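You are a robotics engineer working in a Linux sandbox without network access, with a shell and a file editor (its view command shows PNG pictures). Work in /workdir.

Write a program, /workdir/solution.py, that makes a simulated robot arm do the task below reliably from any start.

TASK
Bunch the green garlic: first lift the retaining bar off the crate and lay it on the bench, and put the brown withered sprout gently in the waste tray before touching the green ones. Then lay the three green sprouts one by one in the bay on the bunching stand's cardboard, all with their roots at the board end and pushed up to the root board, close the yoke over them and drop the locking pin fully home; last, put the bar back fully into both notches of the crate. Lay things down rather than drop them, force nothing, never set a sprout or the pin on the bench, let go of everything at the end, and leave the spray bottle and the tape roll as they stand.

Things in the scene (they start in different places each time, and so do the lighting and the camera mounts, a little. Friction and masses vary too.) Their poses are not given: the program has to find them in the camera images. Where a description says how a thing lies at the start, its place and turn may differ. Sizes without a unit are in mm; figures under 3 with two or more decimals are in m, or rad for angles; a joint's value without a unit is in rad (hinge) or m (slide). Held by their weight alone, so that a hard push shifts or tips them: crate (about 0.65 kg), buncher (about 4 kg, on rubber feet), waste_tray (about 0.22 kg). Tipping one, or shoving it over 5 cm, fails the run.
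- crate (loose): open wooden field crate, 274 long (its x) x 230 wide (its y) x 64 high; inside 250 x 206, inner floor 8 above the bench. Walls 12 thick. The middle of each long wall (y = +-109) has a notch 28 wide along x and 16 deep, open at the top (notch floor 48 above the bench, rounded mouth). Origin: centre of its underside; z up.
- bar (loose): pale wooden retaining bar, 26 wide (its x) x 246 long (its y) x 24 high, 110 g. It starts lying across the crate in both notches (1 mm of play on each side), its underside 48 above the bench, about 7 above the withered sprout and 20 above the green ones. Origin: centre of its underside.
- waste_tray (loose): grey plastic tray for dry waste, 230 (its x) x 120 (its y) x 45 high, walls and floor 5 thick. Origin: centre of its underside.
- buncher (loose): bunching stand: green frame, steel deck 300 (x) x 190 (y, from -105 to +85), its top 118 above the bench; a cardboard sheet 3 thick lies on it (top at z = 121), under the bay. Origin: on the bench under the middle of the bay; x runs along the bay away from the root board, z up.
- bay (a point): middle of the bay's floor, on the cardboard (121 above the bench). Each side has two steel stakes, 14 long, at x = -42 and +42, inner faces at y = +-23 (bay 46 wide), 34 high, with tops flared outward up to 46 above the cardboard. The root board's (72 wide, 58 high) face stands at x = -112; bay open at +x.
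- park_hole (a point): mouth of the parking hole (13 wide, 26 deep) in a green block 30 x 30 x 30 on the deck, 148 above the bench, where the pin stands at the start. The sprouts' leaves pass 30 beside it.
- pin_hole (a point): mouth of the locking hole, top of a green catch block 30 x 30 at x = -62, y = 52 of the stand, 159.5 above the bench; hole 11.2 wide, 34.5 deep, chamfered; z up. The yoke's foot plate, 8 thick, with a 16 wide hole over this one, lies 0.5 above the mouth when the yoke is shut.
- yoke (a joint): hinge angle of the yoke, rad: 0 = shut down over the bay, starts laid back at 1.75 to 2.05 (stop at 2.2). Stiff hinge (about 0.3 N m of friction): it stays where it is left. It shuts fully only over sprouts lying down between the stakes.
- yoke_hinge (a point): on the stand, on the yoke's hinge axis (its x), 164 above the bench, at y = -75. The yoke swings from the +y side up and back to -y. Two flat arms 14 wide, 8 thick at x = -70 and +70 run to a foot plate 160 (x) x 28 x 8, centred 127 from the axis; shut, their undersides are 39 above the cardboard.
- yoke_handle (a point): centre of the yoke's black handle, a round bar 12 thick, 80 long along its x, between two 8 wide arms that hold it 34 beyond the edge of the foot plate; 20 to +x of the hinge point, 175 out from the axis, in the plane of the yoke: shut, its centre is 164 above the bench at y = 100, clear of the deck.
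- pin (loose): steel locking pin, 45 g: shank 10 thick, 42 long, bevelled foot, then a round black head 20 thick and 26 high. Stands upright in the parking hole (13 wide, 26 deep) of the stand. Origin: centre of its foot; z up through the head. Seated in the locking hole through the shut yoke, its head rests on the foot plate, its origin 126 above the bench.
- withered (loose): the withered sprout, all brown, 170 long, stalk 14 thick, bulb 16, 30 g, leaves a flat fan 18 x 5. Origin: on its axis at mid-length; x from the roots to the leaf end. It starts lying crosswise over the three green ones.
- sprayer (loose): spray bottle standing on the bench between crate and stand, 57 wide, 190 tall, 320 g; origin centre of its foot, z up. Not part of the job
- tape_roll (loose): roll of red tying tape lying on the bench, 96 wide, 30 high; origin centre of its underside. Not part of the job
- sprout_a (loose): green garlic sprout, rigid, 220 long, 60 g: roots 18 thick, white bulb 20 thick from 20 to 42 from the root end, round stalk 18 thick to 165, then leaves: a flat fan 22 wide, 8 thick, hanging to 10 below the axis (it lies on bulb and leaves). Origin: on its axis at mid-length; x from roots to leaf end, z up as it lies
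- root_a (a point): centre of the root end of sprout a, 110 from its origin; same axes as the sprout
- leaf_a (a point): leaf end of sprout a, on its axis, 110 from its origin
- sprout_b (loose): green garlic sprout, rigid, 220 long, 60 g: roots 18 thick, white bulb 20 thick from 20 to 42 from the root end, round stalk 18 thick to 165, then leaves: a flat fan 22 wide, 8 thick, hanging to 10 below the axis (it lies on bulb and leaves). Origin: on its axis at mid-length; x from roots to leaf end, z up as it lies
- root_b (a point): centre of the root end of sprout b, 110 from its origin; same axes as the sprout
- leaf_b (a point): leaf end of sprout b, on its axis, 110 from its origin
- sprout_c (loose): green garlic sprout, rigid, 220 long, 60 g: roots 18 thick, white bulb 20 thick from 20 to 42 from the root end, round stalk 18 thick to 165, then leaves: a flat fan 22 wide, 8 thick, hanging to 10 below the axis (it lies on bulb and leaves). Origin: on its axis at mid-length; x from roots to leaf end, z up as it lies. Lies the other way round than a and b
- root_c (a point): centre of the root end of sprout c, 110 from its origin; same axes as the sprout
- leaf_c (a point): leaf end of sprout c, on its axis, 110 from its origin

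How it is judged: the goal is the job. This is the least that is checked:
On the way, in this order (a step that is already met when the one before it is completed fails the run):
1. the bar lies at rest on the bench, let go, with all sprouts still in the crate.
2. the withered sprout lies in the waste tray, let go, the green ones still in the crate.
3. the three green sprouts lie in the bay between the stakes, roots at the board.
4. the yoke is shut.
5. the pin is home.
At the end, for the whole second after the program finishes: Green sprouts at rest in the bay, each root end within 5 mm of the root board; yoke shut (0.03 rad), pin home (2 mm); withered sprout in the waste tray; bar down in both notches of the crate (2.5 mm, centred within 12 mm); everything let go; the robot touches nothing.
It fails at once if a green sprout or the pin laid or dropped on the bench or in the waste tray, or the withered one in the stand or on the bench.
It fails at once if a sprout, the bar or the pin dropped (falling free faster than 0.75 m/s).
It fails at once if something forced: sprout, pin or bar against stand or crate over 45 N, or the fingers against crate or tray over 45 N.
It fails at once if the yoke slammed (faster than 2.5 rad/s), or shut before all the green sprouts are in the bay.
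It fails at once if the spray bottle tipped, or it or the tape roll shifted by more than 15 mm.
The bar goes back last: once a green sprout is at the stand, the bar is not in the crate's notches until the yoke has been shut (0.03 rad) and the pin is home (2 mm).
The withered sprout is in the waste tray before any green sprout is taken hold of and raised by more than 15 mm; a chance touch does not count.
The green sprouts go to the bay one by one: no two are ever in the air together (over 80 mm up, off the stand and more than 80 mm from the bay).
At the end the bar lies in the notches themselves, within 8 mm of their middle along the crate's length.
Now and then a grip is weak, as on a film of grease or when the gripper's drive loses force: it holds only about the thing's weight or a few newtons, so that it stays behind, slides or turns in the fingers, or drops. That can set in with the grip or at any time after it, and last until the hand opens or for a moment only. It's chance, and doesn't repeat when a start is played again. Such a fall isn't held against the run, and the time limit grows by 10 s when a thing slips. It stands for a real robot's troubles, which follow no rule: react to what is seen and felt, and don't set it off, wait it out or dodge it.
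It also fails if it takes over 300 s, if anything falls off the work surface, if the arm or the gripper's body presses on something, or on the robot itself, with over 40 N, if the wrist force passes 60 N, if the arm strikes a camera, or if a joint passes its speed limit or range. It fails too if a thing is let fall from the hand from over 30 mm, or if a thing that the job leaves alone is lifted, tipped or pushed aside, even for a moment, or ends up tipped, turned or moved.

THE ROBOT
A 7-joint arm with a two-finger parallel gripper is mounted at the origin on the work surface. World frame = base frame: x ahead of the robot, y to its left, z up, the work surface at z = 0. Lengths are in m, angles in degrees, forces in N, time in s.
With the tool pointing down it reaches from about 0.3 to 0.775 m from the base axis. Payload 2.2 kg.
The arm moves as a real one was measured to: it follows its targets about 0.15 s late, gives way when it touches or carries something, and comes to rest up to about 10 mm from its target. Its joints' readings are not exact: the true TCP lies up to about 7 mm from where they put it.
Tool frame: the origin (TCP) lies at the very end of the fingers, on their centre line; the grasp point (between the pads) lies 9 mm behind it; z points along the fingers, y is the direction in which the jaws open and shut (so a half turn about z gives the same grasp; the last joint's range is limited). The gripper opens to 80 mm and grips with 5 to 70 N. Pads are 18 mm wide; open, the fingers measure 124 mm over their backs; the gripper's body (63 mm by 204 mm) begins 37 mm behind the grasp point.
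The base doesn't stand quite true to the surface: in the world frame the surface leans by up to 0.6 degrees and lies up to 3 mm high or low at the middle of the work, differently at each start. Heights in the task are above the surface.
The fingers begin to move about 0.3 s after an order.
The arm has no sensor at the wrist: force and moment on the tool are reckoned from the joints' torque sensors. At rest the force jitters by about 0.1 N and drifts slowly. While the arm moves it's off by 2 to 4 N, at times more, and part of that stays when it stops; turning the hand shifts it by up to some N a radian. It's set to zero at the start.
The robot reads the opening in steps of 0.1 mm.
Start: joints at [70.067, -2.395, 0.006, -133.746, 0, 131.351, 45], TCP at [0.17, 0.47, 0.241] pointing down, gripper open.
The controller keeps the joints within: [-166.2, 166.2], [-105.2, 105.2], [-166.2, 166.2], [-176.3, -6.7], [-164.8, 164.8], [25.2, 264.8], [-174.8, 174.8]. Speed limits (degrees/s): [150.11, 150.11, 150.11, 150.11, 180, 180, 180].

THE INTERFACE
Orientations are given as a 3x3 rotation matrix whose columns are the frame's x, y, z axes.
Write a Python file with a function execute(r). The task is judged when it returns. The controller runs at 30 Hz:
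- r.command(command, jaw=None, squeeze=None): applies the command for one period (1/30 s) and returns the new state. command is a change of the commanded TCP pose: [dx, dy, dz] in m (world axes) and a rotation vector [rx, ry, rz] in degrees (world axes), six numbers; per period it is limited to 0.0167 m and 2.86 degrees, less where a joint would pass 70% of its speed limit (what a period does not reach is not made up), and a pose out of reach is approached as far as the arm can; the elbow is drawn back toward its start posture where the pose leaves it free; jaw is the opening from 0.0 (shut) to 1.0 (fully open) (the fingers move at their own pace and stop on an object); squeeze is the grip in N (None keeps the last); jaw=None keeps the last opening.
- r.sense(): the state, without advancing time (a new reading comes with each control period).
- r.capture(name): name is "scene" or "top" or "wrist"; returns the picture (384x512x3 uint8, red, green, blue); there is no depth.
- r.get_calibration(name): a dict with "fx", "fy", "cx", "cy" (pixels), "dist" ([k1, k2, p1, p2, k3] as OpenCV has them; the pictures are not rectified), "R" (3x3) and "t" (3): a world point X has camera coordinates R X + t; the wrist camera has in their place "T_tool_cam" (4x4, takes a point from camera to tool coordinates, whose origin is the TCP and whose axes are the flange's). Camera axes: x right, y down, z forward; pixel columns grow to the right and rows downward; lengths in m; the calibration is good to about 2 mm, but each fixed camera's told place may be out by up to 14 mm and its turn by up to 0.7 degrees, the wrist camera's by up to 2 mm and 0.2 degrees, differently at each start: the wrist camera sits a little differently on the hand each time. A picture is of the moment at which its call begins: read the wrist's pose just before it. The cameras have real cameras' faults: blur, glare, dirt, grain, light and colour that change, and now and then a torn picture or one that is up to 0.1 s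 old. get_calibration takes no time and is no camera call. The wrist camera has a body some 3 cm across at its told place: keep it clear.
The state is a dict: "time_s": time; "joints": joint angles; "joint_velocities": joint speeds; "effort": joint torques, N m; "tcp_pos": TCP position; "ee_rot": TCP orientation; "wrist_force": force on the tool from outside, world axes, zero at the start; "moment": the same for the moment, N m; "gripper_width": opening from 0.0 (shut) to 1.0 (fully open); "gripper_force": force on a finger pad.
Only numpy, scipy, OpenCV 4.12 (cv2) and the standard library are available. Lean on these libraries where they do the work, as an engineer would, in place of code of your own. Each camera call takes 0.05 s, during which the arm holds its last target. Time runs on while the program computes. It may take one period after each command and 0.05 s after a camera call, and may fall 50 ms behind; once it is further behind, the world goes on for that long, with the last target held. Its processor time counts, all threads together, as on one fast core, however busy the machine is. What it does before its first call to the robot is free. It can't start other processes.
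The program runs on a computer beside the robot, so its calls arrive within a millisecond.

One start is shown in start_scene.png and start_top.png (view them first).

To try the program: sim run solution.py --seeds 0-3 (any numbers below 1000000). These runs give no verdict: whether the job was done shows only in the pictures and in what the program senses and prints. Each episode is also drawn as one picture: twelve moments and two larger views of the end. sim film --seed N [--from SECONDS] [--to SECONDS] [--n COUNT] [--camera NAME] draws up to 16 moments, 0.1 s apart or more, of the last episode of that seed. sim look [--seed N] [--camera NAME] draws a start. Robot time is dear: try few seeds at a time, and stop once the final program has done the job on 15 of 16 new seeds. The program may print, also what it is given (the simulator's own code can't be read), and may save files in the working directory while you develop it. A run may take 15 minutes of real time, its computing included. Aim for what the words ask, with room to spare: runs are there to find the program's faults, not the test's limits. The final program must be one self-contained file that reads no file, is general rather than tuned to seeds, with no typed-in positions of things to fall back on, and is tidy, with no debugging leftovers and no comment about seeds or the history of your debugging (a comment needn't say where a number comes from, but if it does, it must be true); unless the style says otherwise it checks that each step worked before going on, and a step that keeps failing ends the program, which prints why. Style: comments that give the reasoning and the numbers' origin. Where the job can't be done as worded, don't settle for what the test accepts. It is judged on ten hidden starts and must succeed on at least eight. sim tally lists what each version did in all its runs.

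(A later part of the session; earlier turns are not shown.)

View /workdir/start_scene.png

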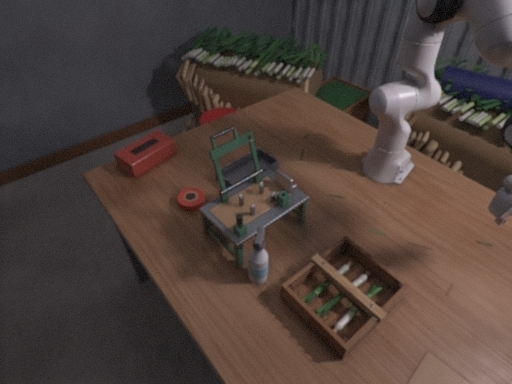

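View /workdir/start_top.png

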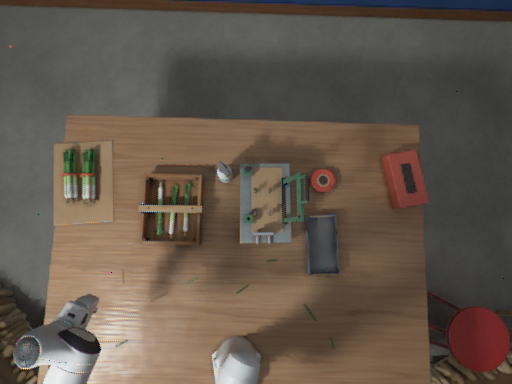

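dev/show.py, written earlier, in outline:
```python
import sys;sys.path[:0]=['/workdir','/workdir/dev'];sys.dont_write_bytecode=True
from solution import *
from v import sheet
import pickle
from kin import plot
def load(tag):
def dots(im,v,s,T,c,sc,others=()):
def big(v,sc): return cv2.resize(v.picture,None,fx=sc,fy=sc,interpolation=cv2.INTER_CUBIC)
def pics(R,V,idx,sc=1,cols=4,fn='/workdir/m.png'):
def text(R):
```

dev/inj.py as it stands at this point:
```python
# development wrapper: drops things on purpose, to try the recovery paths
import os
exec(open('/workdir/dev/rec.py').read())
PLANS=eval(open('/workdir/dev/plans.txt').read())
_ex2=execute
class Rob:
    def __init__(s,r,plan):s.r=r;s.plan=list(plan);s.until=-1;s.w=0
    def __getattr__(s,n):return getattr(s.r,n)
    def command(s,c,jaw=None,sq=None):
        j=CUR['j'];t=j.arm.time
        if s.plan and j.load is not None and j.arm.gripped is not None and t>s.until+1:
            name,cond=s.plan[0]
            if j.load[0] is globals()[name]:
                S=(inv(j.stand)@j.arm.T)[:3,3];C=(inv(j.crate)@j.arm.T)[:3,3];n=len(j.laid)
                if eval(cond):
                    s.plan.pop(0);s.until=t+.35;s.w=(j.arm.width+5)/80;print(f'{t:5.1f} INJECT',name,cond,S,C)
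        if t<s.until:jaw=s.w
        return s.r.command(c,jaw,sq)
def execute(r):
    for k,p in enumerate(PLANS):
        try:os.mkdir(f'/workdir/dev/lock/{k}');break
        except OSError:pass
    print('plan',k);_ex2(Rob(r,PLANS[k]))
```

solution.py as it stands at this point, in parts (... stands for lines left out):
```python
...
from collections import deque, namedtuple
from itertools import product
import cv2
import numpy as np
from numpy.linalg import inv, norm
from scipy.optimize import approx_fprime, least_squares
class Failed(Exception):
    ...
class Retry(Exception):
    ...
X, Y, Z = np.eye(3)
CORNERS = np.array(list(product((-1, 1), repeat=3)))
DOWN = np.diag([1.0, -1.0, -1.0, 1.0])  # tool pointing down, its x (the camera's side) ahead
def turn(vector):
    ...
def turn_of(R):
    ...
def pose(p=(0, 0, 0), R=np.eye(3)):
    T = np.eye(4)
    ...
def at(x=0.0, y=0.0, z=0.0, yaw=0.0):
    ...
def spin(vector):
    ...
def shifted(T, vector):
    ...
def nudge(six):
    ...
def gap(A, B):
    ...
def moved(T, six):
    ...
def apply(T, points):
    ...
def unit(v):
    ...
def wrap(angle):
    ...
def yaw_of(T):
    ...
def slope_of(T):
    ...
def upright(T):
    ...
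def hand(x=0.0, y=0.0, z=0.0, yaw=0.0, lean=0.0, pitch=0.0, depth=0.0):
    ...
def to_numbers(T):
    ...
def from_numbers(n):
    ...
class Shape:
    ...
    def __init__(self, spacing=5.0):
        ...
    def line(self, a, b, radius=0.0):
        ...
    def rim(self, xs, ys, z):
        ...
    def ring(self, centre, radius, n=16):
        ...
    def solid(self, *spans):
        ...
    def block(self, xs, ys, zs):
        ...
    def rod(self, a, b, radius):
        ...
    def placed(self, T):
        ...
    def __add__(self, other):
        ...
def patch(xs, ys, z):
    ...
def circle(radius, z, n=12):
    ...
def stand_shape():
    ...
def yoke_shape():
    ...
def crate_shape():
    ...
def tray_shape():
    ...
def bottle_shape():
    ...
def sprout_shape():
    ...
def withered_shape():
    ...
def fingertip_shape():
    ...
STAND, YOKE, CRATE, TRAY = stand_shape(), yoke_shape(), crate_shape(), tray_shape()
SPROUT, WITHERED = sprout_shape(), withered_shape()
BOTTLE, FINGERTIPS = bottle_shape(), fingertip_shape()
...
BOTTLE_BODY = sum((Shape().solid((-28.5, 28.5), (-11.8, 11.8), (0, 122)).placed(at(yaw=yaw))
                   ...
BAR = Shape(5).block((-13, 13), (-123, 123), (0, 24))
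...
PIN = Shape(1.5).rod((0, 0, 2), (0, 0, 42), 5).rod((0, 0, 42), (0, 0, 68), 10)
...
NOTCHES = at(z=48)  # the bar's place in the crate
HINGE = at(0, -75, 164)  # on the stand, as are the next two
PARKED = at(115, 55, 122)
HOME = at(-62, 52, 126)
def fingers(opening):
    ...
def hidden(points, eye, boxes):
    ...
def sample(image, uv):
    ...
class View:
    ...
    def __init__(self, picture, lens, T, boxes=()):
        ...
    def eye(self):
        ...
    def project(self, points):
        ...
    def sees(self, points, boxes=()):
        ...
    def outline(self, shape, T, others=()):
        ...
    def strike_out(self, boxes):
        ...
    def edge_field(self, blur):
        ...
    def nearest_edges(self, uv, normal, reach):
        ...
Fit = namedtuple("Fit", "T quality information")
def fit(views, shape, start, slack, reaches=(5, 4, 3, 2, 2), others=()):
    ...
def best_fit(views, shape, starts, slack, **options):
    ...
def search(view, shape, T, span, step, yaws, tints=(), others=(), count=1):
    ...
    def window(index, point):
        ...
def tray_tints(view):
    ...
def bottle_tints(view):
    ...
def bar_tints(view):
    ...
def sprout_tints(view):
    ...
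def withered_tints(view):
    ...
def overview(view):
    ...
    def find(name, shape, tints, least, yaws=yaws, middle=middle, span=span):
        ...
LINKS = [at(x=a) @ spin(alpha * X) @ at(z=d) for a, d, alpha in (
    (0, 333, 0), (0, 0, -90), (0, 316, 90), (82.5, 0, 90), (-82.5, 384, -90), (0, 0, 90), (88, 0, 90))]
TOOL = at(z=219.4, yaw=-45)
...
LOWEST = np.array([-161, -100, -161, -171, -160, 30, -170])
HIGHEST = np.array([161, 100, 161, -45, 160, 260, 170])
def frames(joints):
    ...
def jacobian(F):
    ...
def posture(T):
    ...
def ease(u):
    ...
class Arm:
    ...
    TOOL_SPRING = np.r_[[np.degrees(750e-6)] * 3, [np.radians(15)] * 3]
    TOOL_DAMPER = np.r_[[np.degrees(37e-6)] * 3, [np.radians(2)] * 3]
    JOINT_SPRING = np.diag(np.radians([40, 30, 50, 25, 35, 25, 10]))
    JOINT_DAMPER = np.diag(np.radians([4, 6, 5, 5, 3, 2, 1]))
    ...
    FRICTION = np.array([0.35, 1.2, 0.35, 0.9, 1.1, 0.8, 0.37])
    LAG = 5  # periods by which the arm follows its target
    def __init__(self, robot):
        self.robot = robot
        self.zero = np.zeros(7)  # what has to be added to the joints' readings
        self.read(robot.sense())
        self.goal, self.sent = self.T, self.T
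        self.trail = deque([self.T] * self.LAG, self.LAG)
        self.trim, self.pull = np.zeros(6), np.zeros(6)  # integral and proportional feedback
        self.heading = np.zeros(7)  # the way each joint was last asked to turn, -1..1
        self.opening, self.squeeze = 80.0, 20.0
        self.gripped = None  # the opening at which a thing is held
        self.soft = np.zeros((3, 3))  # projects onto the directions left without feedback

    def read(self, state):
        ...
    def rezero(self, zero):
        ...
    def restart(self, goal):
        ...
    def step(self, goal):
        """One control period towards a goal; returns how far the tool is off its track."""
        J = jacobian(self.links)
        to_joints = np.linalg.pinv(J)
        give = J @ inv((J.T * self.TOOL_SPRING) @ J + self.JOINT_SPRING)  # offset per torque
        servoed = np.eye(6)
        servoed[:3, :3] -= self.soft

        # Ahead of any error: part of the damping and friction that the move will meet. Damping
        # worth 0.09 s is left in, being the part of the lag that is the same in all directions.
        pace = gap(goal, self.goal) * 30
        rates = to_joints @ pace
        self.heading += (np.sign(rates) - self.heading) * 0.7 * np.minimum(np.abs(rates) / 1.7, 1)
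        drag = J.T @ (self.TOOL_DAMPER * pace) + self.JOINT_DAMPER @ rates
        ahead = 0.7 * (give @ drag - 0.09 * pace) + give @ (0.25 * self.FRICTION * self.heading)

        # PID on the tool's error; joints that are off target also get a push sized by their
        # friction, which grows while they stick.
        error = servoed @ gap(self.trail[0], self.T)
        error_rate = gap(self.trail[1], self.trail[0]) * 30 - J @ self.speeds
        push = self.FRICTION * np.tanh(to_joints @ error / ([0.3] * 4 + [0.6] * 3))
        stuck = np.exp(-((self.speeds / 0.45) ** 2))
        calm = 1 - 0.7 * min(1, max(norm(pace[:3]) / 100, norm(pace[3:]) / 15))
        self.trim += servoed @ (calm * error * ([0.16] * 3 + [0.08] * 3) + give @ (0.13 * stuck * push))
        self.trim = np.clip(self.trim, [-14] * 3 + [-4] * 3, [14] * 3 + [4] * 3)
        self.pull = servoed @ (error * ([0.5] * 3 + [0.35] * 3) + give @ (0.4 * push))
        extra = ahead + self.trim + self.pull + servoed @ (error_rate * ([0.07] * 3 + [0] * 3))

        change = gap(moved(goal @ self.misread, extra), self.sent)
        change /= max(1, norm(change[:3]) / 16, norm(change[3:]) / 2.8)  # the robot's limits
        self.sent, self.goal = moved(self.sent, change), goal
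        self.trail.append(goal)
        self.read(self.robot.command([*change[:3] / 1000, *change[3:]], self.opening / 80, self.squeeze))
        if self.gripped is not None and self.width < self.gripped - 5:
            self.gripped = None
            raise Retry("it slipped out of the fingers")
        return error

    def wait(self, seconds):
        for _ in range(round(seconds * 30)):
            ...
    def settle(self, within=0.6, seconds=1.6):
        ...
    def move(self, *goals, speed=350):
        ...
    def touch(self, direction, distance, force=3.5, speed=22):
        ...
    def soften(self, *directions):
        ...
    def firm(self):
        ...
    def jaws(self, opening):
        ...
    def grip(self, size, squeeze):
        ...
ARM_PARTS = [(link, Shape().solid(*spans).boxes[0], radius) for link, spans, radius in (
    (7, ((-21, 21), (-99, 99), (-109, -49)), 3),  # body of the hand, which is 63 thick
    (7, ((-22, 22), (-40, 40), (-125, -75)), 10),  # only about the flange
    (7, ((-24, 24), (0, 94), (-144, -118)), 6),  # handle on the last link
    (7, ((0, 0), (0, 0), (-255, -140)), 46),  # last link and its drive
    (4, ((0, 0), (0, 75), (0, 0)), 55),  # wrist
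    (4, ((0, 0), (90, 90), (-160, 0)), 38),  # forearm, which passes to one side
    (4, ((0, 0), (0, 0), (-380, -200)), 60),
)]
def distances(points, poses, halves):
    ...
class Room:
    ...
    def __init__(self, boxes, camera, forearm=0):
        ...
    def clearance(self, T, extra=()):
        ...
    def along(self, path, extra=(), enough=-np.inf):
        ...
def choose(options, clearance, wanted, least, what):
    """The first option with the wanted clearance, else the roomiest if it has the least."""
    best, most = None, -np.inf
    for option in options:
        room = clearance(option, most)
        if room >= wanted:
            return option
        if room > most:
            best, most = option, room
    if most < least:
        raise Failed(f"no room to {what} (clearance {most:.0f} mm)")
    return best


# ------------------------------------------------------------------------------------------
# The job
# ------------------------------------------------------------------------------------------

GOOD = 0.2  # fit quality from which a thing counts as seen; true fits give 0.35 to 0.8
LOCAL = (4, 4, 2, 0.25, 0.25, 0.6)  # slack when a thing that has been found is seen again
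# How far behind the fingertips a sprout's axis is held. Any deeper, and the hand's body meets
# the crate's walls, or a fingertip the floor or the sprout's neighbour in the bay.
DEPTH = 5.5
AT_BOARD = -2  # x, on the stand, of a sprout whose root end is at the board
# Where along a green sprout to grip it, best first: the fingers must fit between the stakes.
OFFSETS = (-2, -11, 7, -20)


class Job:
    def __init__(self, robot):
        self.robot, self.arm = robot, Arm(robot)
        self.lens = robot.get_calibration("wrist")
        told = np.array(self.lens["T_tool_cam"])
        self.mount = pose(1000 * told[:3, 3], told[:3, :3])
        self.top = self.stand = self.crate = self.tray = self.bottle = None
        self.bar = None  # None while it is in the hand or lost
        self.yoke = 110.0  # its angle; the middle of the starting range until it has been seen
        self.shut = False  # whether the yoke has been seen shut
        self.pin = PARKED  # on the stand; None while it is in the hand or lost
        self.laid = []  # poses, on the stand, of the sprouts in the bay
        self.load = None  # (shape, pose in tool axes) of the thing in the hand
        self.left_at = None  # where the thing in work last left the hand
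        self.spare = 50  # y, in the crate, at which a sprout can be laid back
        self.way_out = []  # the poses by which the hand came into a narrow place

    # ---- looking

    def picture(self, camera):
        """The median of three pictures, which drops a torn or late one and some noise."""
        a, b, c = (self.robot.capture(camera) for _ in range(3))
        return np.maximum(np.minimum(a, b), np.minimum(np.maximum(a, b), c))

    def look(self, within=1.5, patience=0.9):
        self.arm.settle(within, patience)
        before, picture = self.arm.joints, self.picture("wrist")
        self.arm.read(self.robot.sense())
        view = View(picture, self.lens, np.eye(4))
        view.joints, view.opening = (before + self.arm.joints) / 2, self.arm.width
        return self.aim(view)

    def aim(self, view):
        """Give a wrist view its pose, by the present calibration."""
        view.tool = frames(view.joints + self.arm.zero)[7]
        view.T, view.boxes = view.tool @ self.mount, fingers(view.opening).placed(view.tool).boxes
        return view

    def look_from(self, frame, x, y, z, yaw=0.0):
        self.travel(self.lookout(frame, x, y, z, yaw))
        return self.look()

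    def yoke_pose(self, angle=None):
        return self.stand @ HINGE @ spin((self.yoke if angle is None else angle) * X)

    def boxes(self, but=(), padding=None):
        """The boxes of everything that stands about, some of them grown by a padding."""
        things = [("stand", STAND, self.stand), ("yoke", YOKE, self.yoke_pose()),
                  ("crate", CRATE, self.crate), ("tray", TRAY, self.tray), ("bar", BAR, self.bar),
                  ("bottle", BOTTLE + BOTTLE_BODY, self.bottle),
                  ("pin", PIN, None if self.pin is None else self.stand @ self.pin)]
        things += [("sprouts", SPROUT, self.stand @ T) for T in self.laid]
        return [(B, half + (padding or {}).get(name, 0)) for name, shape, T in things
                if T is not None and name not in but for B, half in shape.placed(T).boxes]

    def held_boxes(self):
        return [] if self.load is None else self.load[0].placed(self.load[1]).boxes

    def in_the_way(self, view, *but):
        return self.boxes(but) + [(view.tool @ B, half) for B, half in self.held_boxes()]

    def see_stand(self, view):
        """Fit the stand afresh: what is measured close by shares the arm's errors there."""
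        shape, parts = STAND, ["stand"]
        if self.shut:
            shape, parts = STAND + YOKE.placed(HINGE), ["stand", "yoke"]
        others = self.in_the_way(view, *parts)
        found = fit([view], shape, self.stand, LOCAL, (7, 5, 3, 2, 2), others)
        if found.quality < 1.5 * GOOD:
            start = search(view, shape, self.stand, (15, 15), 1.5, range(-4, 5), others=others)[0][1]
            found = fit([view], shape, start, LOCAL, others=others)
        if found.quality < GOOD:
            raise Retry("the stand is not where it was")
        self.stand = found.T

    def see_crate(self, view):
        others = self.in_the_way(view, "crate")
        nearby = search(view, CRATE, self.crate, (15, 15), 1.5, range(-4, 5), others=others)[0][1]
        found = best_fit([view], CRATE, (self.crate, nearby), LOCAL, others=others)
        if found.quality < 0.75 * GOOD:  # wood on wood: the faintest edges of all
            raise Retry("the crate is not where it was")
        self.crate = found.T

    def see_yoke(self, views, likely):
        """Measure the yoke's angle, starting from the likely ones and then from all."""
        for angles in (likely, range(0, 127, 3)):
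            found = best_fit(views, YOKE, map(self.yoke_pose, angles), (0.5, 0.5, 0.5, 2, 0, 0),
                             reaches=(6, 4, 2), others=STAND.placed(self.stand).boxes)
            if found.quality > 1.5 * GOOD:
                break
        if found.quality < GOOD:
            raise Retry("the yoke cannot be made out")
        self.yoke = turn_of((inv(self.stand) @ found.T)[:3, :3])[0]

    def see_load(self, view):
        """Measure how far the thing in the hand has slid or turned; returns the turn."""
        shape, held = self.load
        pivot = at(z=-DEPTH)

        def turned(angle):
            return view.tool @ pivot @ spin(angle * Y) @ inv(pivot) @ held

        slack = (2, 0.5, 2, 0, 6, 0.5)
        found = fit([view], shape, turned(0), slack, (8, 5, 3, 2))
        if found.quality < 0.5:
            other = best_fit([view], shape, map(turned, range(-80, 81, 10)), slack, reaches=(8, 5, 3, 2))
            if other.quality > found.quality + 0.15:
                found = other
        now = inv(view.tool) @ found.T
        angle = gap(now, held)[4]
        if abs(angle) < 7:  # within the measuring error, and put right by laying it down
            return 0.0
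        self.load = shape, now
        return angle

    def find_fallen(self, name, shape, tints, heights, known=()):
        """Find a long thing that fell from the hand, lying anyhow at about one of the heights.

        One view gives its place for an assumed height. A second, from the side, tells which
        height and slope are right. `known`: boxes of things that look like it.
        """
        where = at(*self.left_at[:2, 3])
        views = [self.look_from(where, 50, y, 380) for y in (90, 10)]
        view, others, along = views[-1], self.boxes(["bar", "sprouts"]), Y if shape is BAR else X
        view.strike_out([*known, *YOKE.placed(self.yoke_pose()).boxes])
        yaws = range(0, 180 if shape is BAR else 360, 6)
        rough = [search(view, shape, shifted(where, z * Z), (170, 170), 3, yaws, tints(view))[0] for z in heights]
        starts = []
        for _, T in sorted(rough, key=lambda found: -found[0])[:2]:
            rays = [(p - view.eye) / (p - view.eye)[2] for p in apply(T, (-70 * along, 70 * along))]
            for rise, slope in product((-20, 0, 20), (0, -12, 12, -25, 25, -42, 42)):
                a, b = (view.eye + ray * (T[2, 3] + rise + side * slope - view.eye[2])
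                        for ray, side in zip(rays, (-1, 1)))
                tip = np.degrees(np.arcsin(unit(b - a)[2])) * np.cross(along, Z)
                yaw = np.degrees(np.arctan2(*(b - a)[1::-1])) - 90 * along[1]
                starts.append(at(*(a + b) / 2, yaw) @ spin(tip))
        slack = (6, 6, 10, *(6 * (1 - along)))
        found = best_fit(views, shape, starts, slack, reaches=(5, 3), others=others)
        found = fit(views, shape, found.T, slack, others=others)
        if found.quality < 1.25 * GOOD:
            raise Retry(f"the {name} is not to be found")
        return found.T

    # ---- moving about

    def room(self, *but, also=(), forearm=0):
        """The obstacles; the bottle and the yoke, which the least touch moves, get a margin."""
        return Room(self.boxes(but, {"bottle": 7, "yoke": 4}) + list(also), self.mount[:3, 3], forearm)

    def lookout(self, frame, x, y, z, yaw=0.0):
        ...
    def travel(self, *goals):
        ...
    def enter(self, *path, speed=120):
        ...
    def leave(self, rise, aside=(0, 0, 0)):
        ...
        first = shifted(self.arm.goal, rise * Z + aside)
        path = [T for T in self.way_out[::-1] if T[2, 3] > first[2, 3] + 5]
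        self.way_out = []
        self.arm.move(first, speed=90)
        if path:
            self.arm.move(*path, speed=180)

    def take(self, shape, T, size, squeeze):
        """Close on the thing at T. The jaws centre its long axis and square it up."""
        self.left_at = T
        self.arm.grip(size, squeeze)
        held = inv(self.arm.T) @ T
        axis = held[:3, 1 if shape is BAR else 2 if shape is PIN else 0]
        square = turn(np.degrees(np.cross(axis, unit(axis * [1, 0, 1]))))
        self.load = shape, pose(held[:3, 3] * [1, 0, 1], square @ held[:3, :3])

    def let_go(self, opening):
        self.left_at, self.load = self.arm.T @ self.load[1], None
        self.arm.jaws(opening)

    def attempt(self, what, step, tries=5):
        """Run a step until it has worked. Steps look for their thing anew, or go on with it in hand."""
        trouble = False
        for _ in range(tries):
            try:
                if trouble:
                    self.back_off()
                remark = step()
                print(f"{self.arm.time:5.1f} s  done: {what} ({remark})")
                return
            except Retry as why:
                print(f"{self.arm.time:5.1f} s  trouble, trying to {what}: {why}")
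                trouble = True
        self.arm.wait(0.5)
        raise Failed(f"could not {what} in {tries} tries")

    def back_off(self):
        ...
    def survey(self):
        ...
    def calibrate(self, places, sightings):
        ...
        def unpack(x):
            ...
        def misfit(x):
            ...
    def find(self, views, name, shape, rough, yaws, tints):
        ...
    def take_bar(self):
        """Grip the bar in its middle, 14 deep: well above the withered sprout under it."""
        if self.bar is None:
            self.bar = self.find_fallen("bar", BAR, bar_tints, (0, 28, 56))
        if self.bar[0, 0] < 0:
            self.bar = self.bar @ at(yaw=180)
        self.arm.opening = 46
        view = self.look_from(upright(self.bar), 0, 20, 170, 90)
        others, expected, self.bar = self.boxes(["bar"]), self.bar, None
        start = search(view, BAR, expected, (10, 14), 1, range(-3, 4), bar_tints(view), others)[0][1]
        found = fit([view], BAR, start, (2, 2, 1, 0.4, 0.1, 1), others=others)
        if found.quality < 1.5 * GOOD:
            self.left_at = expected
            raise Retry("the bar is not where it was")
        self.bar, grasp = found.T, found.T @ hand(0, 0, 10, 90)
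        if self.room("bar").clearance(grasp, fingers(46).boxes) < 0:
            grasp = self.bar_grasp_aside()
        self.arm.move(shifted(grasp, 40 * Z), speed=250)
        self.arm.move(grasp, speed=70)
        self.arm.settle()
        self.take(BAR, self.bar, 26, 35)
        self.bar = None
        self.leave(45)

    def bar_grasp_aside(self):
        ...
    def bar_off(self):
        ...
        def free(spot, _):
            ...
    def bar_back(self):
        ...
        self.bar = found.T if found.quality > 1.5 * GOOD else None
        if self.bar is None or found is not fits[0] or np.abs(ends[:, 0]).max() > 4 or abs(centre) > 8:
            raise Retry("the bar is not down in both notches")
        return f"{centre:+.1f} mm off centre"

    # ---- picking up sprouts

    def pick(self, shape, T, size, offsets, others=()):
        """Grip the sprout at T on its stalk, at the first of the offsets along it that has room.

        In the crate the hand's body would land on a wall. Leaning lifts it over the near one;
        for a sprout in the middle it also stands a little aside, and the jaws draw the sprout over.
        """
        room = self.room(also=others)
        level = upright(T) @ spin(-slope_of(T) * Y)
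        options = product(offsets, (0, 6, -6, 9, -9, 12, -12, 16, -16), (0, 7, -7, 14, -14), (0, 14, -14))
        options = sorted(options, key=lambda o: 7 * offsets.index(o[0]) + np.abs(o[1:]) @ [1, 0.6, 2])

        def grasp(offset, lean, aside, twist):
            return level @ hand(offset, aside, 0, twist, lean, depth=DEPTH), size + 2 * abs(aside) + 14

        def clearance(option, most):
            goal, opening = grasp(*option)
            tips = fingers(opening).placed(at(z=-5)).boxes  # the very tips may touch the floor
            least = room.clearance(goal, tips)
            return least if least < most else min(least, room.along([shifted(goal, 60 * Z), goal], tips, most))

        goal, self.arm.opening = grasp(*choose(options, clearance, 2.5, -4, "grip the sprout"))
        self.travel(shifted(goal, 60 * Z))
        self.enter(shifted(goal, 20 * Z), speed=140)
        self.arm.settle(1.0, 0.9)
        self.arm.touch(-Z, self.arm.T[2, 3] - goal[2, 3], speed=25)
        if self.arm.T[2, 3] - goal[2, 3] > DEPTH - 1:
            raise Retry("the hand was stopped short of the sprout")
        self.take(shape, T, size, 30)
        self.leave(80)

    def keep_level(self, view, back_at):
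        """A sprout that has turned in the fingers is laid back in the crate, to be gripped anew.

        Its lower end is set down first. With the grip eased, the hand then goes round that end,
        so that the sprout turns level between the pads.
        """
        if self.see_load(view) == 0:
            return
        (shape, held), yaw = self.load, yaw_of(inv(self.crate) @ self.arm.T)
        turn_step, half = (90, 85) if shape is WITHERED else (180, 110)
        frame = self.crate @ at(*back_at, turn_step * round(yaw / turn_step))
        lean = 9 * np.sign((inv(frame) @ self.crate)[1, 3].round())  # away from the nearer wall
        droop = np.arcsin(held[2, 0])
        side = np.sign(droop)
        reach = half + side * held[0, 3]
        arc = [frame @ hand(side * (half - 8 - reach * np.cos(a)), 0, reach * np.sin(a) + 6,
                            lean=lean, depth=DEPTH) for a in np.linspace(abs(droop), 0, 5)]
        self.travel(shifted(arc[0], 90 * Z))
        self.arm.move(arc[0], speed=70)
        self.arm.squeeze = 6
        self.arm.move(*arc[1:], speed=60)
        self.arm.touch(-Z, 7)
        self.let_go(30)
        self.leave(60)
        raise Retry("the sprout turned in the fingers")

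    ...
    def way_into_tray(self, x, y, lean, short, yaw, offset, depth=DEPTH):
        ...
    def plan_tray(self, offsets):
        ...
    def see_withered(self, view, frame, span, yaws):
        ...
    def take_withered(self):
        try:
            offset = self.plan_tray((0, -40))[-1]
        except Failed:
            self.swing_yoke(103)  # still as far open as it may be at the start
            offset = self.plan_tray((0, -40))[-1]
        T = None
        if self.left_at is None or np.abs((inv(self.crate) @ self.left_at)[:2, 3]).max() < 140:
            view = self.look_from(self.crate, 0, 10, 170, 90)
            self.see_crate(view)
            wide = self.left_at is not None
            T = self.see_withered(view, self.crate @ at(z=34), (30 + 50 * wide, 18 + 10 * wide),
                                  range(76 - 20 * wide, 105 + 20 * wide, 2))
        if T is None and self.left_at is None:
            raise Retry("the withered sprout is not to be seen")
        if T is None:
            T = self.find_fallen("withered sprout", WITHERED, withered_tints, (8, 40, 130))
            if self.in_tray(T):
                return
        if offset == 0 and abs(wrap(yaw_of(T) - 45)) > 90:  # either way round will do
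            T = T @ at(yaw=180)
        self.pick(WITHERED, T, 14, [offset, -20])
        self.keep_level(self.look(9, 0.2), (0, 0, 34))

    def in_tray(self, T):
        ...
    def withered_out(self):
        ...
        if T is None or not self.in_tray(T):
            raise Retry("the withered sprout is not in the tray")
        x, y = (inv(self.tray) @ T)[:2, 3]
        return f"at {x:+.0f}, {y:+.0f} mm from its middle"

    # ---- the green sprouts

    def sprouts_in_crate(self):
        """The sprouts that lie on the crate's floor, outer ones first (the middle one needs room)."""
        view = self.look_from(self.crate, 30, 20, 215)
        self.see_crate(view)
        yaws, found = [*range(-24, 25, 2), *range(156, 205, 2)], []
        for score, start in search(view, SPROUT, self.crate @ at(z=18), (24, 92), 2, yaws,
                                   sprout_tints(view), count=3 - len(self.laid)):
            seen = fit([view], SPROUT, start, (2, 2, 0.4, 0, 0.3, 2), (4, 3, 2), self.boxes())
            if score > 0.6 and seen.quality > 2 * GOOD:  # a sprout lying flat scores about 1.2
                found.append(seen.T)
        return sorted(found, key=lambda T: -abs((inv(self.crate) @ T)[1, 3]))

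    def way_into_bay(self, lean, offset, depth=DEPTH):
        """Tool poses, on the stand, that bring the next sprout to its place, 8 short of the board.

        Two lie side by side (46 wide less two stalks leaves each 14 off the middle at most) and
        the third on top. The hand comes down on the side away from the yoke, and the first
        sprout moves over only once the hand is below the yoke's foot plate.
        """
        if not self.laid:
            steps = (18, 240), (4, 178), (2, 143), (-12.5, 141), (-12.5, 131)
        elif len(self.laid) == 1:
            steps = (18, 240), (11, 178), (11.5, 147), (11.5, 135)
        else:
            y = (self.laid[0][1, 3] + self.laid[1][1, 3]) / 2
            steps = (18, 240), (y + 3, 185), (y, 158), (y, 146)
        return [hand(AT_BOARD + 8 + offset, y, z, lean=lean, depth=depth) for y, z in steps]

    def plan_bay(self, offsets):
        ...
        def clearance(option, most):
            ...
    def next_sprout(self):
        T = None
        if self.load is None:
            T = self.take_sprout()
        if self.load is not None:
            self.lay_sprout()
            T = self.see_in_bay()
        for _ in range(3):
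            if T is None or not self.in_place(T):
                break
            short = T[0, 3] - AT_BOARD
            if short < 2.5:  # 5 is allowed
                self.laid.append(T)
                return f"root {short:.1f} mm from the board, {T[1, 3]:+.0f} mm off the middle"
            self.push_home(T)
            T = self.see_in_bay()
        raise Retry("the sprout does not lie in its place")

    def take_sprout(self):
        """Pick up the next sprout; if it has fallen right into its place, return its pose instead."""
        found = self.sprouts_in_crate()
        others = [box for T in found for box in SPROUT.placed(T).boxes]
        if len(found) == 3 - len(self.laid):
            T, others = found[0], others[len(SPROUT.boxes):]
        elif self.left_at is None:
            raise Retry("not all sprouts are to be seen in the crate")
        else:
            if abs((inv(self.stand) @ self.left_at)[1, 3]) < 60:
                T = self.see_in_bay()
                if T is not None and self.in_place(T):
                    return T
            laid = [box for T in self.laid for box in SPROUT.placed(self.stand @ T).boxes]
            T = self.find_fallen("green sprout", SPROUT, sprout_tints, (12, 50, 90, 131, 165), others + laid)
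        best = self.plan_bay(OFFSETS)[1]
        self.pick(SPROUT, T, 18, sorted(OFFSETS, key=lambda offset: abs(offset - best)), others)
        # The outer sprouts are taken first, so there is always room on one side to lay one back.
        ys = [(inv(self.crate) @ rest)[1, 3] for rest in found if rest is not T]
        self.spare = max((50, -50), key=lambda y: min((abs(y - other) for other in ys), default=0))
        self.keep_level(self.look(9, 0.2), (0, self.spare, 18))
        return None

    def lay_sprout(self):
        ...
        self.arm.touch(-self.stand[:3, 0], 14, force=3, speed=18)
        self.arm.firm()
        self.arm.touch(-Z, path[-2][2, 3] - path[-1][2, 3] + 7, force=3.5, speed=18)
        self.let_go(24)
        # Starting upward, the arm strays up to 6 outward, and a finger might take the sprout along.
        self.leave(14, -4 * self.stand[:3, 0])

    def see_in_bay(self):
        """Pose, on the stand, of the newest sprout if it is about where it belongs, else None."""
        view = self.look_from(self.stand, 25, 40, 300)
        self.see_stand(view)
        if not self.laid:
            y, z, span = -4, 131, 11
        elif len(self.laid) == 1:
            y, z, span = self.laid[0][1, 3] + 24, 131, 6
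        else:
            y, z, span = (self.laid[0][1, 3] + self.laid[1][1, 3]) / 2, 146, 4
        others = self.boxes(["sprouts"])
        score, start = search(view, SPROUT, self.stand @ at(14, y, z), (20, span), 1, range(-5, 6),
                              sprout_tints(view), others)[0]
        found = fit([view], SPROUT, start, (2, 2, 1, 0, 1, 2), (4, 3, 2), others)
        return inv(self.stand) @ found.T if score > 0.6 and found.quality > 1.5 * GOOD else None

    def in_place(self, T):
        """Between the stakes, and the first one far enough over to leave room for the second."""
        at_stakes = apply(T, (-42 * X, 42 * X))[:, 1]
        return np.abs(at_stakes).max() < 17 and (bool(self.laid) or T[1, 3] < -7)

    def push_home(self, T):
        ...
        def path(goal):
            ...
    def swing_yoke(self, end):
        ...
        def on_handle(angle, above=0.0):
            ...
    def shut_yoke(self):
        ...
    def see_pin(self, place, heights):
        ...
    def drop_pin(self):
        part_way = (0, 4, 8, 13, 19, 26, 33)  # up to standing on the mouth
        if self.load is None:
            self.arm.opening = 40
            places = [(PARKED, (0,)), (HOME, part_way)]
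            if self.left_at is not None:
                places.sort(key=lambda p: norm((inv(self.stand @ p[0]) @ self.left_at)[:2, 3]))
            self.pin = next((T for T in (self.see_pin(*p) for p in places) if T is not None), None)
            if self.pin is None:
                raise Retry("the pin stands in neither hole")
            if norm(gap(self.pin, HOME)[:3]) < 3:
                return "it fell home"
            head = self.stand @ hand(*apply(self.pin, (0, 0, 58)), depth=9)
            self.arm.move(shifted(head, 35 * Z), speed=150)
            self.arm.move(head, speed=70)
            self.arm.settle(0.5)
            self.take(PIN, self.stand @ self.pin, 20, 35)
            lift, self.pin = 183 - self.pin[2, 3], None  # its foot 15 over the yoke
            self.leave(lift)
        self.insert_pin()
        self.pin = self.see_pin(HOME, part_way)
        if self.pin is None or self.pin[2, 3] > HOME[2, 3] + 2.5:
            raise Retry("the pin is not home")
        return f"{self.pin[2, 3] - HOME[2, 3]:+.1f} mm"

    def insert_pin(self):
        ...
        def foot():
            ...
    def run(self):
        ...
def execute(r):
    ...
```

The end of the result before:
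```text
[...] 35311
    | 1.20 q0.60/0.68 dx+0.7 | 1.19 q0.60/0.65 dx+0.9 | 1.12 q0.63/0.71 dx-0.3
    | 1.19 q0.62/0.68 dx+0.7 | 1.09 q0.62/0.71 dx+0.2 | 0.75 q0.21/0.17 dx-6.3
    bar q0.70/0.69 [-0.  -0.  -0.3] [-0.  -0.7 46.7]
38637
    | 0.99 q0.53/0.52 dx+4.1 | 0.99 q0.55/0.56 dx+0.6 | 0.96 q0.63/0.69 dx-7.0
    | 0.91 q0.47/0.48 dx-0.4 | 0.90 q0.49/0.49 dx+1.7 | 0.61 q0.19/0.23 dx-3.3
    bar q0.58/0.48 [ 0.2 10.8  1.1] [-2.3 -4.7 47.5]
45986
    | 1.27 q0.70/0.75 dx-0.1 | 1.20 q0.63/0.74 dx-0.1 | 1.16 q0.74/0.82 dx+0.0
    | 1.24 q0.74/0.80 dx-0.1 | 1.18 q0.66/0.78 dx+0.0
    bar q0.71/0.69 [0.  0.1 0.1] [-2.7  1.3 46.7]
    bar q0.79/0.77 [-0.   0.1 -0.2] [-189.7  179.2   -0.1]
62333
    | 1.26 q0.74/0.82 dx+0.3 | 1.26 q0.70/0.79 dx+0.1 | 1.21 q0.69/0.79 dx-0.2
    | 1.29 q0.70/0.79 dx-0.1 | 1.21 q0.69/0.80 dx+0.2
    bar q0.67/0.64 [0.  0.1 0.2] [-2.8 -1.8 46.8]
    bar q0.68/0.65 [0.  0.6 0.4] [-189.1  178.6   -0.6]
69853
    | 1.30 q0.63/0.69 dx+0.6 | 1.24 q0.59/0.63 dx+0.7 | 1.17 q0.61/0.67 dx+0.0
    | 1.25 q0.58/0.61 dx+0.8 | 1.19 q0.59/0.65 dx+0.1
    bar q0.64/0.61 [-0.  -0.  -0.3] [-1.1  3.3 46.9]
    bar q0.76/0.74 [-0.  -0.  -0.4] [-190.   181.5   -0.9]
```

```bash
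cd /workdir && cat > dev/e11.py <<'E'
exec(open('dev/ed.py').read())
# weak grip felt during the lift
rep('''        self.gripped = None  # the opening at which a thing is held
''','''        self.gripped = None  # the opening at which a thing is held
        self.lifting = False  # whether it could still be put straight back
        self.weak = 0  # for how many periods the pads have pressed far less than asked
''')
rep('''            raise Retry("it slipped out of the fingers")
''','''            raise Retry("it slipped out of the fingers")
        self.weak = self.weak + 1 if self.pad_force < self.squeeze / 3 else 0
        if self.lifting and self.weak >= 3:
            raise Retry("the grip went weak")
''')
between("    def take(self, shape","    def let_go",'''    def take(self, shape, T, size, squeeze, rise):
        """Close on the thing at T and lift it. The jaws centre its long axis and square it up."""
        self.left_at = T
        self.arm.grip(size, squeeze)
        grasp, held = self.arm.T, inv(self.arm.T) @ T
        axis = held[:3, 1 if shape is BAR else 2 if shape is PIN else 0]
        square = turn(np.degrees(np.cross(axis, unit(axis * [1, 0, 1]))))
        self.load = shape, pose(held[:3, 3] * [1, 0, 1], square @ held[:3, :3])
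        self.arm.lifting = True
        try:
            self.leave(rise)
        except Retry:
            self.arm.lifting = False
            if self.arm.gripped is not None:  # better put back now than lost on the way
                self.arm.move(grasp, speed=90)
                self.arm.settle(2, 0.4)
                self.let_go(size + 16)
            raise
        self.arm.lifting = False

''')
rep('''        self.take(BAR, self.bar, 26, 35)
        self.bar = None
        self.leave(45)
''','''        self.bar = None
        self.take(BAR, found.T, 26, 35, rise=45)
''')
rep('''            self.take(PIN, self.stand @ self.pin, 20, 35)
            lift, self.pin = 183 - self.pin[2, 3], None  # its foot 15 over the yoke
            self.leave(lift)
''','''            pin, self.pin = self.pin, None
            self.take(PIN, self.stand @ pin, 20, 35, rise=183 - pin[2, 3])  # its foot 15 over the yoke
''')
between("    def pick(self","    def keep_level",'''    def pick(self, shape, T, size, offsets, others=(), fallen=False):
        """Grip the sprout at T on its stalk, at the first of the offsets along it that has room.

        In the crate the hand's body would land on a wall. Leaning lifts it over the near one;
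        for a sprout in the middle it also stands a little aside, and the jaws draw the sprout over.
        A fallen sprout's place is less sure, so the jaws open wider for it if they can.
        """
        room = self.room(also=others)
        level = upright(T) @ spin(-slope_of(T) * Y)
        options = product(offsets, (0, 6, -6, 9, -9, 12, -12, 16, -16), (0, 7, -7, 14, -14), (0, 14, -14),
                          (18, 0) if fallen else (0,))
        options = sorted(options, key=lambda o: 7 * offsets.index(o[0]) + np.abs(o[1:]) @ [1, 0.6, 2, -0.5])

        def grasp(offset, lean, aside, twist, wider):
            goal = level @ hand(offset, aside, 0, twist, lean, depth=DEPTH)
            return goal, size + 2 * abs(aside) + 14 + wider

        def clearance(option, most):
            goal, opening = grasp(*option)
            # Nothing else may lie between the jaws; the very tips may touch the floor.
            tips = fingers(opening).solid((-9, 9), (-opening / 2, opening / 2), (-18, -4))
            tips = tips.placed(at(z=-5)).boxes
            return room.along([goal, goal, shifted(goal, 60 * Z)], tips, most)

        goal, self.arm.opening = grasp(*choose(options, clearance, 2.5, -4, "grip the sprout"))
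        self.travel(shifted(goal, 60 * Z))
        self.enter(shifted(goal, 20 * Z), speed=140)
        self.arm.settle(1.0, 0.9)
        self.arm.touch(-Z, self.arm.T[2, 3] - goal[2, 3], speed=25)
        if self.arm.T[2, 3] - goal[2, 3] > DEPTH - 1:
            raise Retry("the hand was stopped short of the sprout")
        self.take(shape, T, size, 30, rise=80)

    def part(self, a, b):
        """Two sprouts have rolled together: rock one fingertip down between them and push one away."""
        a, b = (inv(self.crate) @ T for T in (a, b))
        x, y = (a[:2, 3] + b[:2, 3]) / 2
        groove = self.crate @ at(x, y, 18, (yaw_of(a) + 90) % 180 - 90)
        inward = -1 if y > 0 else 1
        self.arm.opening = 50  # which puts a fingertip's middle 32 from the hand's

        def tip(aside, z):
            return groove @ hand(0, inward * (32 + aside), z)

        self.travel(tip(0, 60))
        self.enter(tip(0, 18))
        self.arm.settle()
        self.arm.touch(-Z, 17, force=5)
        for aside in (6, -6, 22):  # with the feedback off, the arm's spring presses some 7 N
            self.arm.move(tip(aside, 0), speed=40)
        self.arm.settle(3, 0.4)
        raise Retry("two sprouts lay too close together to grip one")

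''')
rep('''        if T is None:
            T = self.find_fallen("withered sprout", WITHERED, withered_tints, (8, 40, 130))''','''        fallen = T is None
        if fallen:
            T = self.find_fallen("withered sprout", WITHERED, withered_tints, (8, 40, 130))''')
rep("self.pick(WITHERED, T, 14, [offset, -20])","self.pick(WITHERED, T, 14, [offset, -20], fallen=fallen)")
between("        slack = (6, 6, 10, *(6 * (1 - along)))","    # ---- moving about",'''        # A pose that is mostly hidden would be judged by a few stray edges.
        axis = np.outer(range(-70, 71, 10), along) + 12 * Z
        starts = [T for T in starts if view.sees(apply(T, axis), others).mean() > 0.6]
        if not starts:
            raise Retry(f"the {name} is not to be found")
        slack = (6, 6, 10, *(6 * (1 - along)))
        found = best_fit(views, shape, starts, slack, reaches=(5, 3), others=others)
        found = fit(views, shape, found.T, slack, others=others)
        if found.quality < 1.25 * GOOD:
            raise Retry(f"the {name} is not to be found")
        # Its shadow can draw the fit down, but it lies no lower than on the bench.
        bench = apply(self.crate, apply(inv(self.crate), found.T[:3, 3]) * [1, 1, 0])[2]
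        return shifted(found.T, max(0, bench + heights[0] - found.T[2, 3]) * Z)

''')
rep("lying anyhow at about one of the heights.\n\n        One view gives its place for an assumed height. A second, from the side, tells which\n        height and slope are right.","lying anyhow at about one of the heights.\n\n        The first height is that on the bench. One view gives its place for an assumed height,\n        and a second, from the side, tells which height and slope are right.\n       ")
rep("(12, 50, 90, 131, 165)","(10, 50, 90, 131, 165)")
between("    def sprouts_in_crate","    def way_into_bay",'''    def sprouts_in_crate(self):
        """The sprouts that lie on the crate's floor, outer ones first (the middle one needs room)."""
        view = self.look_from(self.crate, 30, 20, 215)
        self.see_crate(view)
        yaws, found = [*range(-24, 25, 2), *range(156, 205, 2)], []
        # True fits gave 0.47 and more, false ones up to 0.25; these only arise once one has left.
        least = 0.25 if self.left_at is None else 0.35
        for score, start in search(view, SPROUT, self.crate @ at(z=18), (24, 92), 2, yaws,
                                   sprout_tints(view), count=3 - len(self.laid)):
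            seen = fit([view], SPROUT, start, (2, 2, 0.4, 0, 0.3, 2), (4, 3, 2), self.boxes())
            if score > 0.6 and seen.quality > least:  # a sprout lying flat scores 0.9 to 1.3
                found.append(seen.T)
        return sorted(found, key=lambda T: -abs((inv(self.crate) @ T)[1, 3]))

''')
between("        others = [box for T in found for box in SPROUT","        # The outer sprouts are taken first",'''
        def beside(T):
            """The sprouts that leave no room for a finger next to this one."""
            return [other for other in found if other is not T and abs((inv(T) @ other)[1, 3]) < 35]

        def boxes(poses):
            return [box for T in poses for box in SPROUT.placed(T).boxes]

        fallen = len(found) < 3 - len(self.laid)
        if not fallen:
            T = min(found, key=lambda T: len(beside(T)))
            if beside(T):
                self.part(T, beside(T)[0])
        elif self.left_at is None:
            raise Retry("not all sprouts are to be seen in the crate")
        else:
            if abs((inv(self.stand) @ self.left_at)[1, 3]) < 60:
                T = self.see_in_bay()
                if T is not None and self.in_place(T):
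                    return T
            known = boxes(found + [self.stand @ T for T in self.laid])
            T = self.find_fallen("green sprout", SPROUT, sprout_tints, (10, 50, 90, 131, 165), known)
        rest, best = [other for other in found if other is not T], self.plan_bay(OFFSETS)[1]
        self.pick(SPROUT, T, 18, sorted(OFFSETS, key=lambda offset: abs(offset - best)), boxes(rest), fallen)
''')
rep("[(inv(self.crate) @ rest)[1, 3] for rest in found if rest is not T]","[(inv(self.crate) @ other)[1, 3] for other in rest]")
between("        if not self.laid:\n            y, z, span = -4","    def in_place",'''        yaws, least = range(-5, 6), 1.5 * GOOD
        if not self.laid:
            y, z, span = -4, 131, 11
        elif len(self.laid) == 1:
            y, z, span = self.laid[0][1, 3] + 24, 131, 6
        else:  # in the groove between the others, where its sides, green on green, hardly show
            y, z, span = np.mean([T[1, 3] for T in self.laid]), 146, 3
            yaws, least = np.mean([yaw_of(T) for T in self.laid]) + np.arange(-1, 2), GOOD
        others = self.boxes(["sprouts"])
        score, start = search(view, SPROUT, self.stand @ at(14, y, z), (20, span), 1, yaws,
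                              sprout_tints(view), others)[0]
        found = fit([view], SPROUT, start, (2, 2, 1, 0, 1, 2), (4, 3, 2), others)
        return inv(self.stand) @ found.T if score > 0.5 and found.quality > least else None

''')
rep("def attempt(self, what, step, tries=5)","def attempt(self, what, step, tries=6)")
save()
E
python3 dev/e11.py; cd dev; cat > q10.py <<'E'
from show import *
import glob
for f in sorted(glob.glob('d/r_*.pkl')):
    tag=f[4:-4];R,V=load(tag);J=R['job']
    for k,x in enumerate(R['fits']):
        if x[8]!='see_in_bay':continue
        v=V[x[0][0]];j=Job.__new__(Job);j.__dict__.update(J);j.pin=PARKED;j.yoke=110;j.stand=R['fits'][k-1][5];old=inv(j.stand)@x[5]
        n=2 if old[2,3]>140 else 1 if old[1,3]>7 else 0
        j.laid=J['laid'][:n];j.look_from=lambda *a:v;j.see_stand=lambda v:0
        import solution;_f,_s=solution.fit,solution.search;o=[]
        solution.fit=lambda *a,**k:(o.append(_f(*a,**k)),o[-1])[1];solution.search=lambda *a,**k:(o.append(_s(*a,**k)),o[-1])[1]
        j.see_in_bay();T=inv(j.stand)@o[1].T;print(tag,n,f'score {o[0][0][0]:.2f} q {o[1].quality:.2f}/{x[6]:.2f}',T[:3,3],old[:3,3],round(yaw_of(T),1),end='')
        if n==1:
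            j.laid=J['laid'][:2];o.clear();j.see_in_bay();print(f'   absent third: {o[0][0][0]:.2f} q {o[1].quality:.2f}',(inv(j.stand)@o[1].T)[:3,3],end='')
        if n==0 and old[1,3]<-7:
            j.laid=J['laid'][:1];o.clear();j.see_in_bay();print(f'   absent second: {o[0][0][0]:.2f} q {o[1].quality:.2f}',end='')
        print();solution.fit,solution.search=_f,_s
E
python3 q10.py
```

```text
28566 0 score 1.43 q 0.60/0.64 [ -2.  -14.1 130.9] [ -1.9 -14.1 130.8] -0.4   absent second: 0.22 q 0.27
28566 1 score 1.30 q 0.66/0.74 [ -1.8   8.5 130.9] [ -1.8   8.5 130.9] 0.2   absent third: 0.86 q 0.16 [  4.8  -5.4 146. ]
28566 2 score 1.16 q 0.42/0.43 [ -1.   -0.9 145.2] [ -0.3  -0.9 145.8] 0.8
30955 0 score 1.37 q 0.66/0.71 [ -2.2 -13.9 130.6] [ -2.1 -13.9 130.7] -0.3   absent second: 0.40 q 0.27
35311 0 score 1.07 q 0.48/0.60 [ 12.8   3.9 130.8] [ 12.8   3.9 130.7] -4.9
35311 0 score 1.15 q 0.51/0.61 [ -1.8 -14.1 130.9] [ -1.9 -14.  130.8] -0.3   absent second: 0.36 q 0.27
35311 1 score 1.19 q 0.62/0.68 [ -2.   10.9 131.2] [ -2.9  10.8 130.9] 1.4   absent third: 0.59 q 0.31 [  4.8  -6.1 146.2]
35311 2 score 0.78 q 0.21/0.29 [ -2.5   1.3 146.5] [ -3.3   3.2 145.9] -1.7
35311 2 score 0.81 q 0.42/0.29 [ -2.3   3.6 146.7] [ -3.3   3.3 145.9] 0.3
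35311 2 score 0.80 q 0.41/0.27 [ -2.4   3.7 146.7] [ -3.4   3.2 145.9] 0.4
35311 2 score 0.82 q 0.41/0.29 [ -2.3   3.6 146.7] [ -3.4   3.1 145.9] 0.3
35311 2 score 0.80 q 0.42/0.28 [ -2.3   3.7 146.7] [ -3.3   3.  145.9] 0.4
45986 0 score 1.30 q 0.62/0.66 [ -1.7 -13.7 130.7] [ -1.8 -13.7 130.6] -0.0   absent second: 0.49 q 0.25
45986 1 score 1.21 q 0.65/0.72 [ -1.7   9.4 130.8] [ -1.8   9.4 130.7] 0.1   absent third: 0.71 q 0.34 [  4.5  -7.3 145.8]
45986 2 score 1.14 q 0.47/0.50 [ -1.1  -0.3 145.2] [ -0.4  -0.2 145.7] -0.4
62333 0 score 1.39 q 0.64/0.70 [  0.6 -10.1 130.8] [  0.5 -10.1 130.7] -0.2   absent second: 0.29 q 0.29
62333 0 score 1.39 q 0.62/0.72 [ -2.6 -10.1 130.7] [ -2.5 -10.  130.7] -0.4   absent second: 0.24 q 0.27
62333 1 score 1.21 q 0.62/0.70 [ -2.1   9.9 131.1] [ -2.7   9.9 130.9] 0.7   absent third: 0.64 q 0.23 [  3.8  -2.7 146. ]
62333 2 score 1.19 q 0.46/0.53 [ -0.2  -0.  145.1] [  0.9   0.  145.7] -0.4
62333 2 score 1.17 q 0.46/0.52 [ -1.8  -0.2 145.2] [ -0.7  -0.2 145.7] -0.3
69853 0 score 1.36 q 0.49/0.53 [ -2.2 -12.9 131.1] [ -3.  -12.8 130.8] -0.7   absent second: 0.33 q 0.22
69853 1 score 1.28 q 0.50/0.53 [ -2.    9.  131.1] [ -2.5   9.  130.9] 0.0   absent third: 0.66 q 0.20 [  3.4  -6.8 145.9]
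69853 2 score 1.14 q 0.36/0.33 [ -0.5  -0.1 145.6] [  0.   -0.1 146. ] -0.2
```

```bash
cd /workdir && cat > dev/e12.py <<'E'
exec(open('dev/ed.py').read())
rep('''    def see_in_bay(self):
        """Pose, on the stand, of the newest sprout if it is about where it belongs, else None."""
        view = self.look_from(self.stand, 25, 40, 300)
''','''    def see_in_bay(self):
        """Pose, on the stand, of the newest sprout if it is about where it belongs, else None."""
        T = self.fit_in_bay(self.look_from(self.stand, 25, 40, 300))
        if len(self.laid) == 2 and T is not None and T[0, 3] > AT_BOARD + 3.5:
            # By parallax, the lower sprouts' bands can pass for a third one lying 7 short.
            # Seen from further back, only a real one stays where it is.
            again = self.fit_in_bay(self.look_from(self.stand, -50, 40, 300))
            if again is None or abs(again[0, 3] - T[0, 3]) > 3:
                return None
        return T

    def fit_in_bay(self, view):
''')
rep("for T in self.laid]), 146, 3","for T in self.laid]), 146, 6")
save()
E
python3 dev/e12.py; cd dev; sed -i 's/j.see_in_bay()/j.fit_in_bay(v)/g' q10.py; python3 q10.py | grep -E "^[0-9]+ [12]"; cd ..
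cat > dev/plans.txt <<'E'
[[('SPROUT','C[2]>50'),('PIN','S[2]>180')],
 [('WITHERED','S[1]<60'),('SPROUT','n==2 and S[1]<30 and S[2]<200'),('BAR','n==3 and C[0]>-60')]]
E
rm -rf dev/lock; mkdir dev/lock; sim run dev/inj.py --seeds 24-25
```

```text
28566 1 score 1.30 q 0.66/0.74 [ -1.8   8.5 130.9] [ -1.8   8.5 130.9] 0.2   absent third: 1.13 q 0.38 [  4.5  -8.4 145.9]
28566 2 score 1.17 q 0.36/0.43 [ -1.    3.2 145.3] [ -0.3  -0.9 145.8] 0.8
35311 1 score 1.19 q 0.62/0.68 [ -2.   10.9 131.2] [ -2.9  10.8 130.9] 1.4   absent third: 0.85 q 0.31 [  4.7  -6.1 146.1]
35311 2 score 1.00 q 0.42/0.29 [ -2.3   3.8 146.7] [ -3.3   3.2 145.9] 0.3
35311 2 score 1.00 q 0.43/0.29 [ -2.4   3.7 146.8] [ -3.3   3.3 145.9] 0.3
35311 2 score 0.98 q 0.42/0.27 [ -2.4   3.8 146.7] [ -3.4   3.2 145.9] 0.3
35311 2 score 1.00 q 0.42/0.29 [ -2.3   3.7 146.8] [ -3.4   3.1 145.9] 0.3
35311 2 score 0.98 q 0.42/0.28 [ -2.4   3.8 146.7] [ -3.3   3.  145.9] 0.3
45986 1 score 1.21 q 0.65/0.72 [ -1.7   9.4 130.8] [ -1.8   9.4 130.7] 0.1   absent third: 1.02 q 0.35 [  4.5  -7.3 145.8]
45986 2 score 1.14 q 0.47/0.50 [ -1.1  -0.3 145.2] [ -0.4  -0.2 145.7] -0.4
62333 1 score 1.21 q 0.62/0.70 [ -2.1   9.9 131.1] [ -2.7   9.9 130.9] 0.7   absent third: 1.01 q 0.37 [  3.9  -7.  145.8]
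62333 2 score 1.19 q 0.46/0.53 [ -0.2  -0.  145.1] [  0.9   0.  145.7] -0.4
62333 2 score 1.17 q 0.46/0.52 [ -1.8  -0.2 145.2] [ -0.7  -0.2 145.7] -0.3
69853 1 score 1.28 q 0.50/0.53 [ -2.    9.  131.1] [ -2.5   9.  130.9] 0.0   absent third: 1.03 q 0.30 [  3.7  -8.  145.9]
69853 2 score 1.14 q 0.36/0.33 [ -0.5  -0.1 145.6] [  0.   -0.1 146. ] -0.2
seed 24: ran (65.3 s, 9.97 s of it while the program computed)
  peaks (forces smoothed over 0.04 s; joint_speed as a share of its limit): {'wrist_N': 6.63, 'joint_speed': 0.44}
  printed:
    plan 1
     32.0 s  done: lay the bar on the bench (felt and seen)
     42.9 INJECT WITHERED S[1]<60 [-232.05   55.98  211.66] [-229.48 -230.75  212.41]
     43.7 s  trouble, trying to put the withered sprout in the tray: it slipped out of the fingers
     48.0 s  trouble, trying to put the withered sprout in the tray: the withered sprout is not to be found
     52.1 s  trouble, trying to put the withered sprout in the tray: the withered sprout is not to be found
     56.5 s  trouble, trying to put the withered sprout in the tray: the withered sprout is not to be found
    Stopped: no room to grip the sprout (clearance -23 mm)
    rec 38637 zero [ 0.    0.01  0.28  0.11  1.07 -0.72  1.29] stand moved [0. 0. 0. 0. 0. 0.] crate moved [ 1.16  1.5  -0.15  0.16  0.14  0.13]
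seed 25: ran (230.98 s, 11.8 s of it while the program computed)
  peaks (forces smoothed over 0.04 s; joint_speed as a share of its limit): {'wrist_N': 17.42, 'joint_speed': 0.63}
  printed:
    plan 0
     30.7 s  trouble, trying to lay the bar on the bench: the hand ran into something
     44.2 s  done: lay the bar on the bench (felt and seen)
     70.3 s  done: put the withered sprout in the tray (at -12, -8 mm from its middle)
     84.9 INJECT SPROUT C[2]>50 [ 91.06 429.86  52.71] [ 5.47 55.94 51.15]
     85.8 s  trouble, trying to lay the first green sprout in the bay: it slipped out of the fingers
    110.3 s  done: lay the first green sprout in the bay (root -0.1 mm from the board, -11 mm off the middle)
    119.3 s  trouble, trying to lay the second green sprout in the bay: two sprouts lay too close together to grip one
    142.4 s  done: lay the second green sprout in the bay (root 0.5 mm from the board, +9 mm off the middle)
    169.4 s  done: lay the third green sprout in the bay (root 1.5 mm from the board, +4 mm off the middle)
    178.6 s  trouble, trying to shut the yoke: it slipped out of the fingers
    189.0 s  done: shut the yoke (0.0 degrees)
    194.0 INJECT PIN S[2]>180 [116.74  55.5  182.26] [  69.29 -312.59  183.07]
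    194.8 s  trouble, trying to put the pin home: it slipped out of the fingers
    210.6 s  done: put the pin home (-1.3 mm)
    228.9 s  done: put the bar back (-0.2 mm off centre)
    rec 30955 zero [ 0.    0.04 -0.66 -0.32  0.99  0.03  1.31] stand moved [ 0.81  2.09  0.3   0.1  -0.19  0.06] crate moved [-0.38  0.46  1.18  0.17 -0.34  0.16]
seed 24 drawn, picture: /workdir/pics/film_27_24.png
seed 25 drawn, picture: /workdir/pics/film_27_25.png
2 run
```

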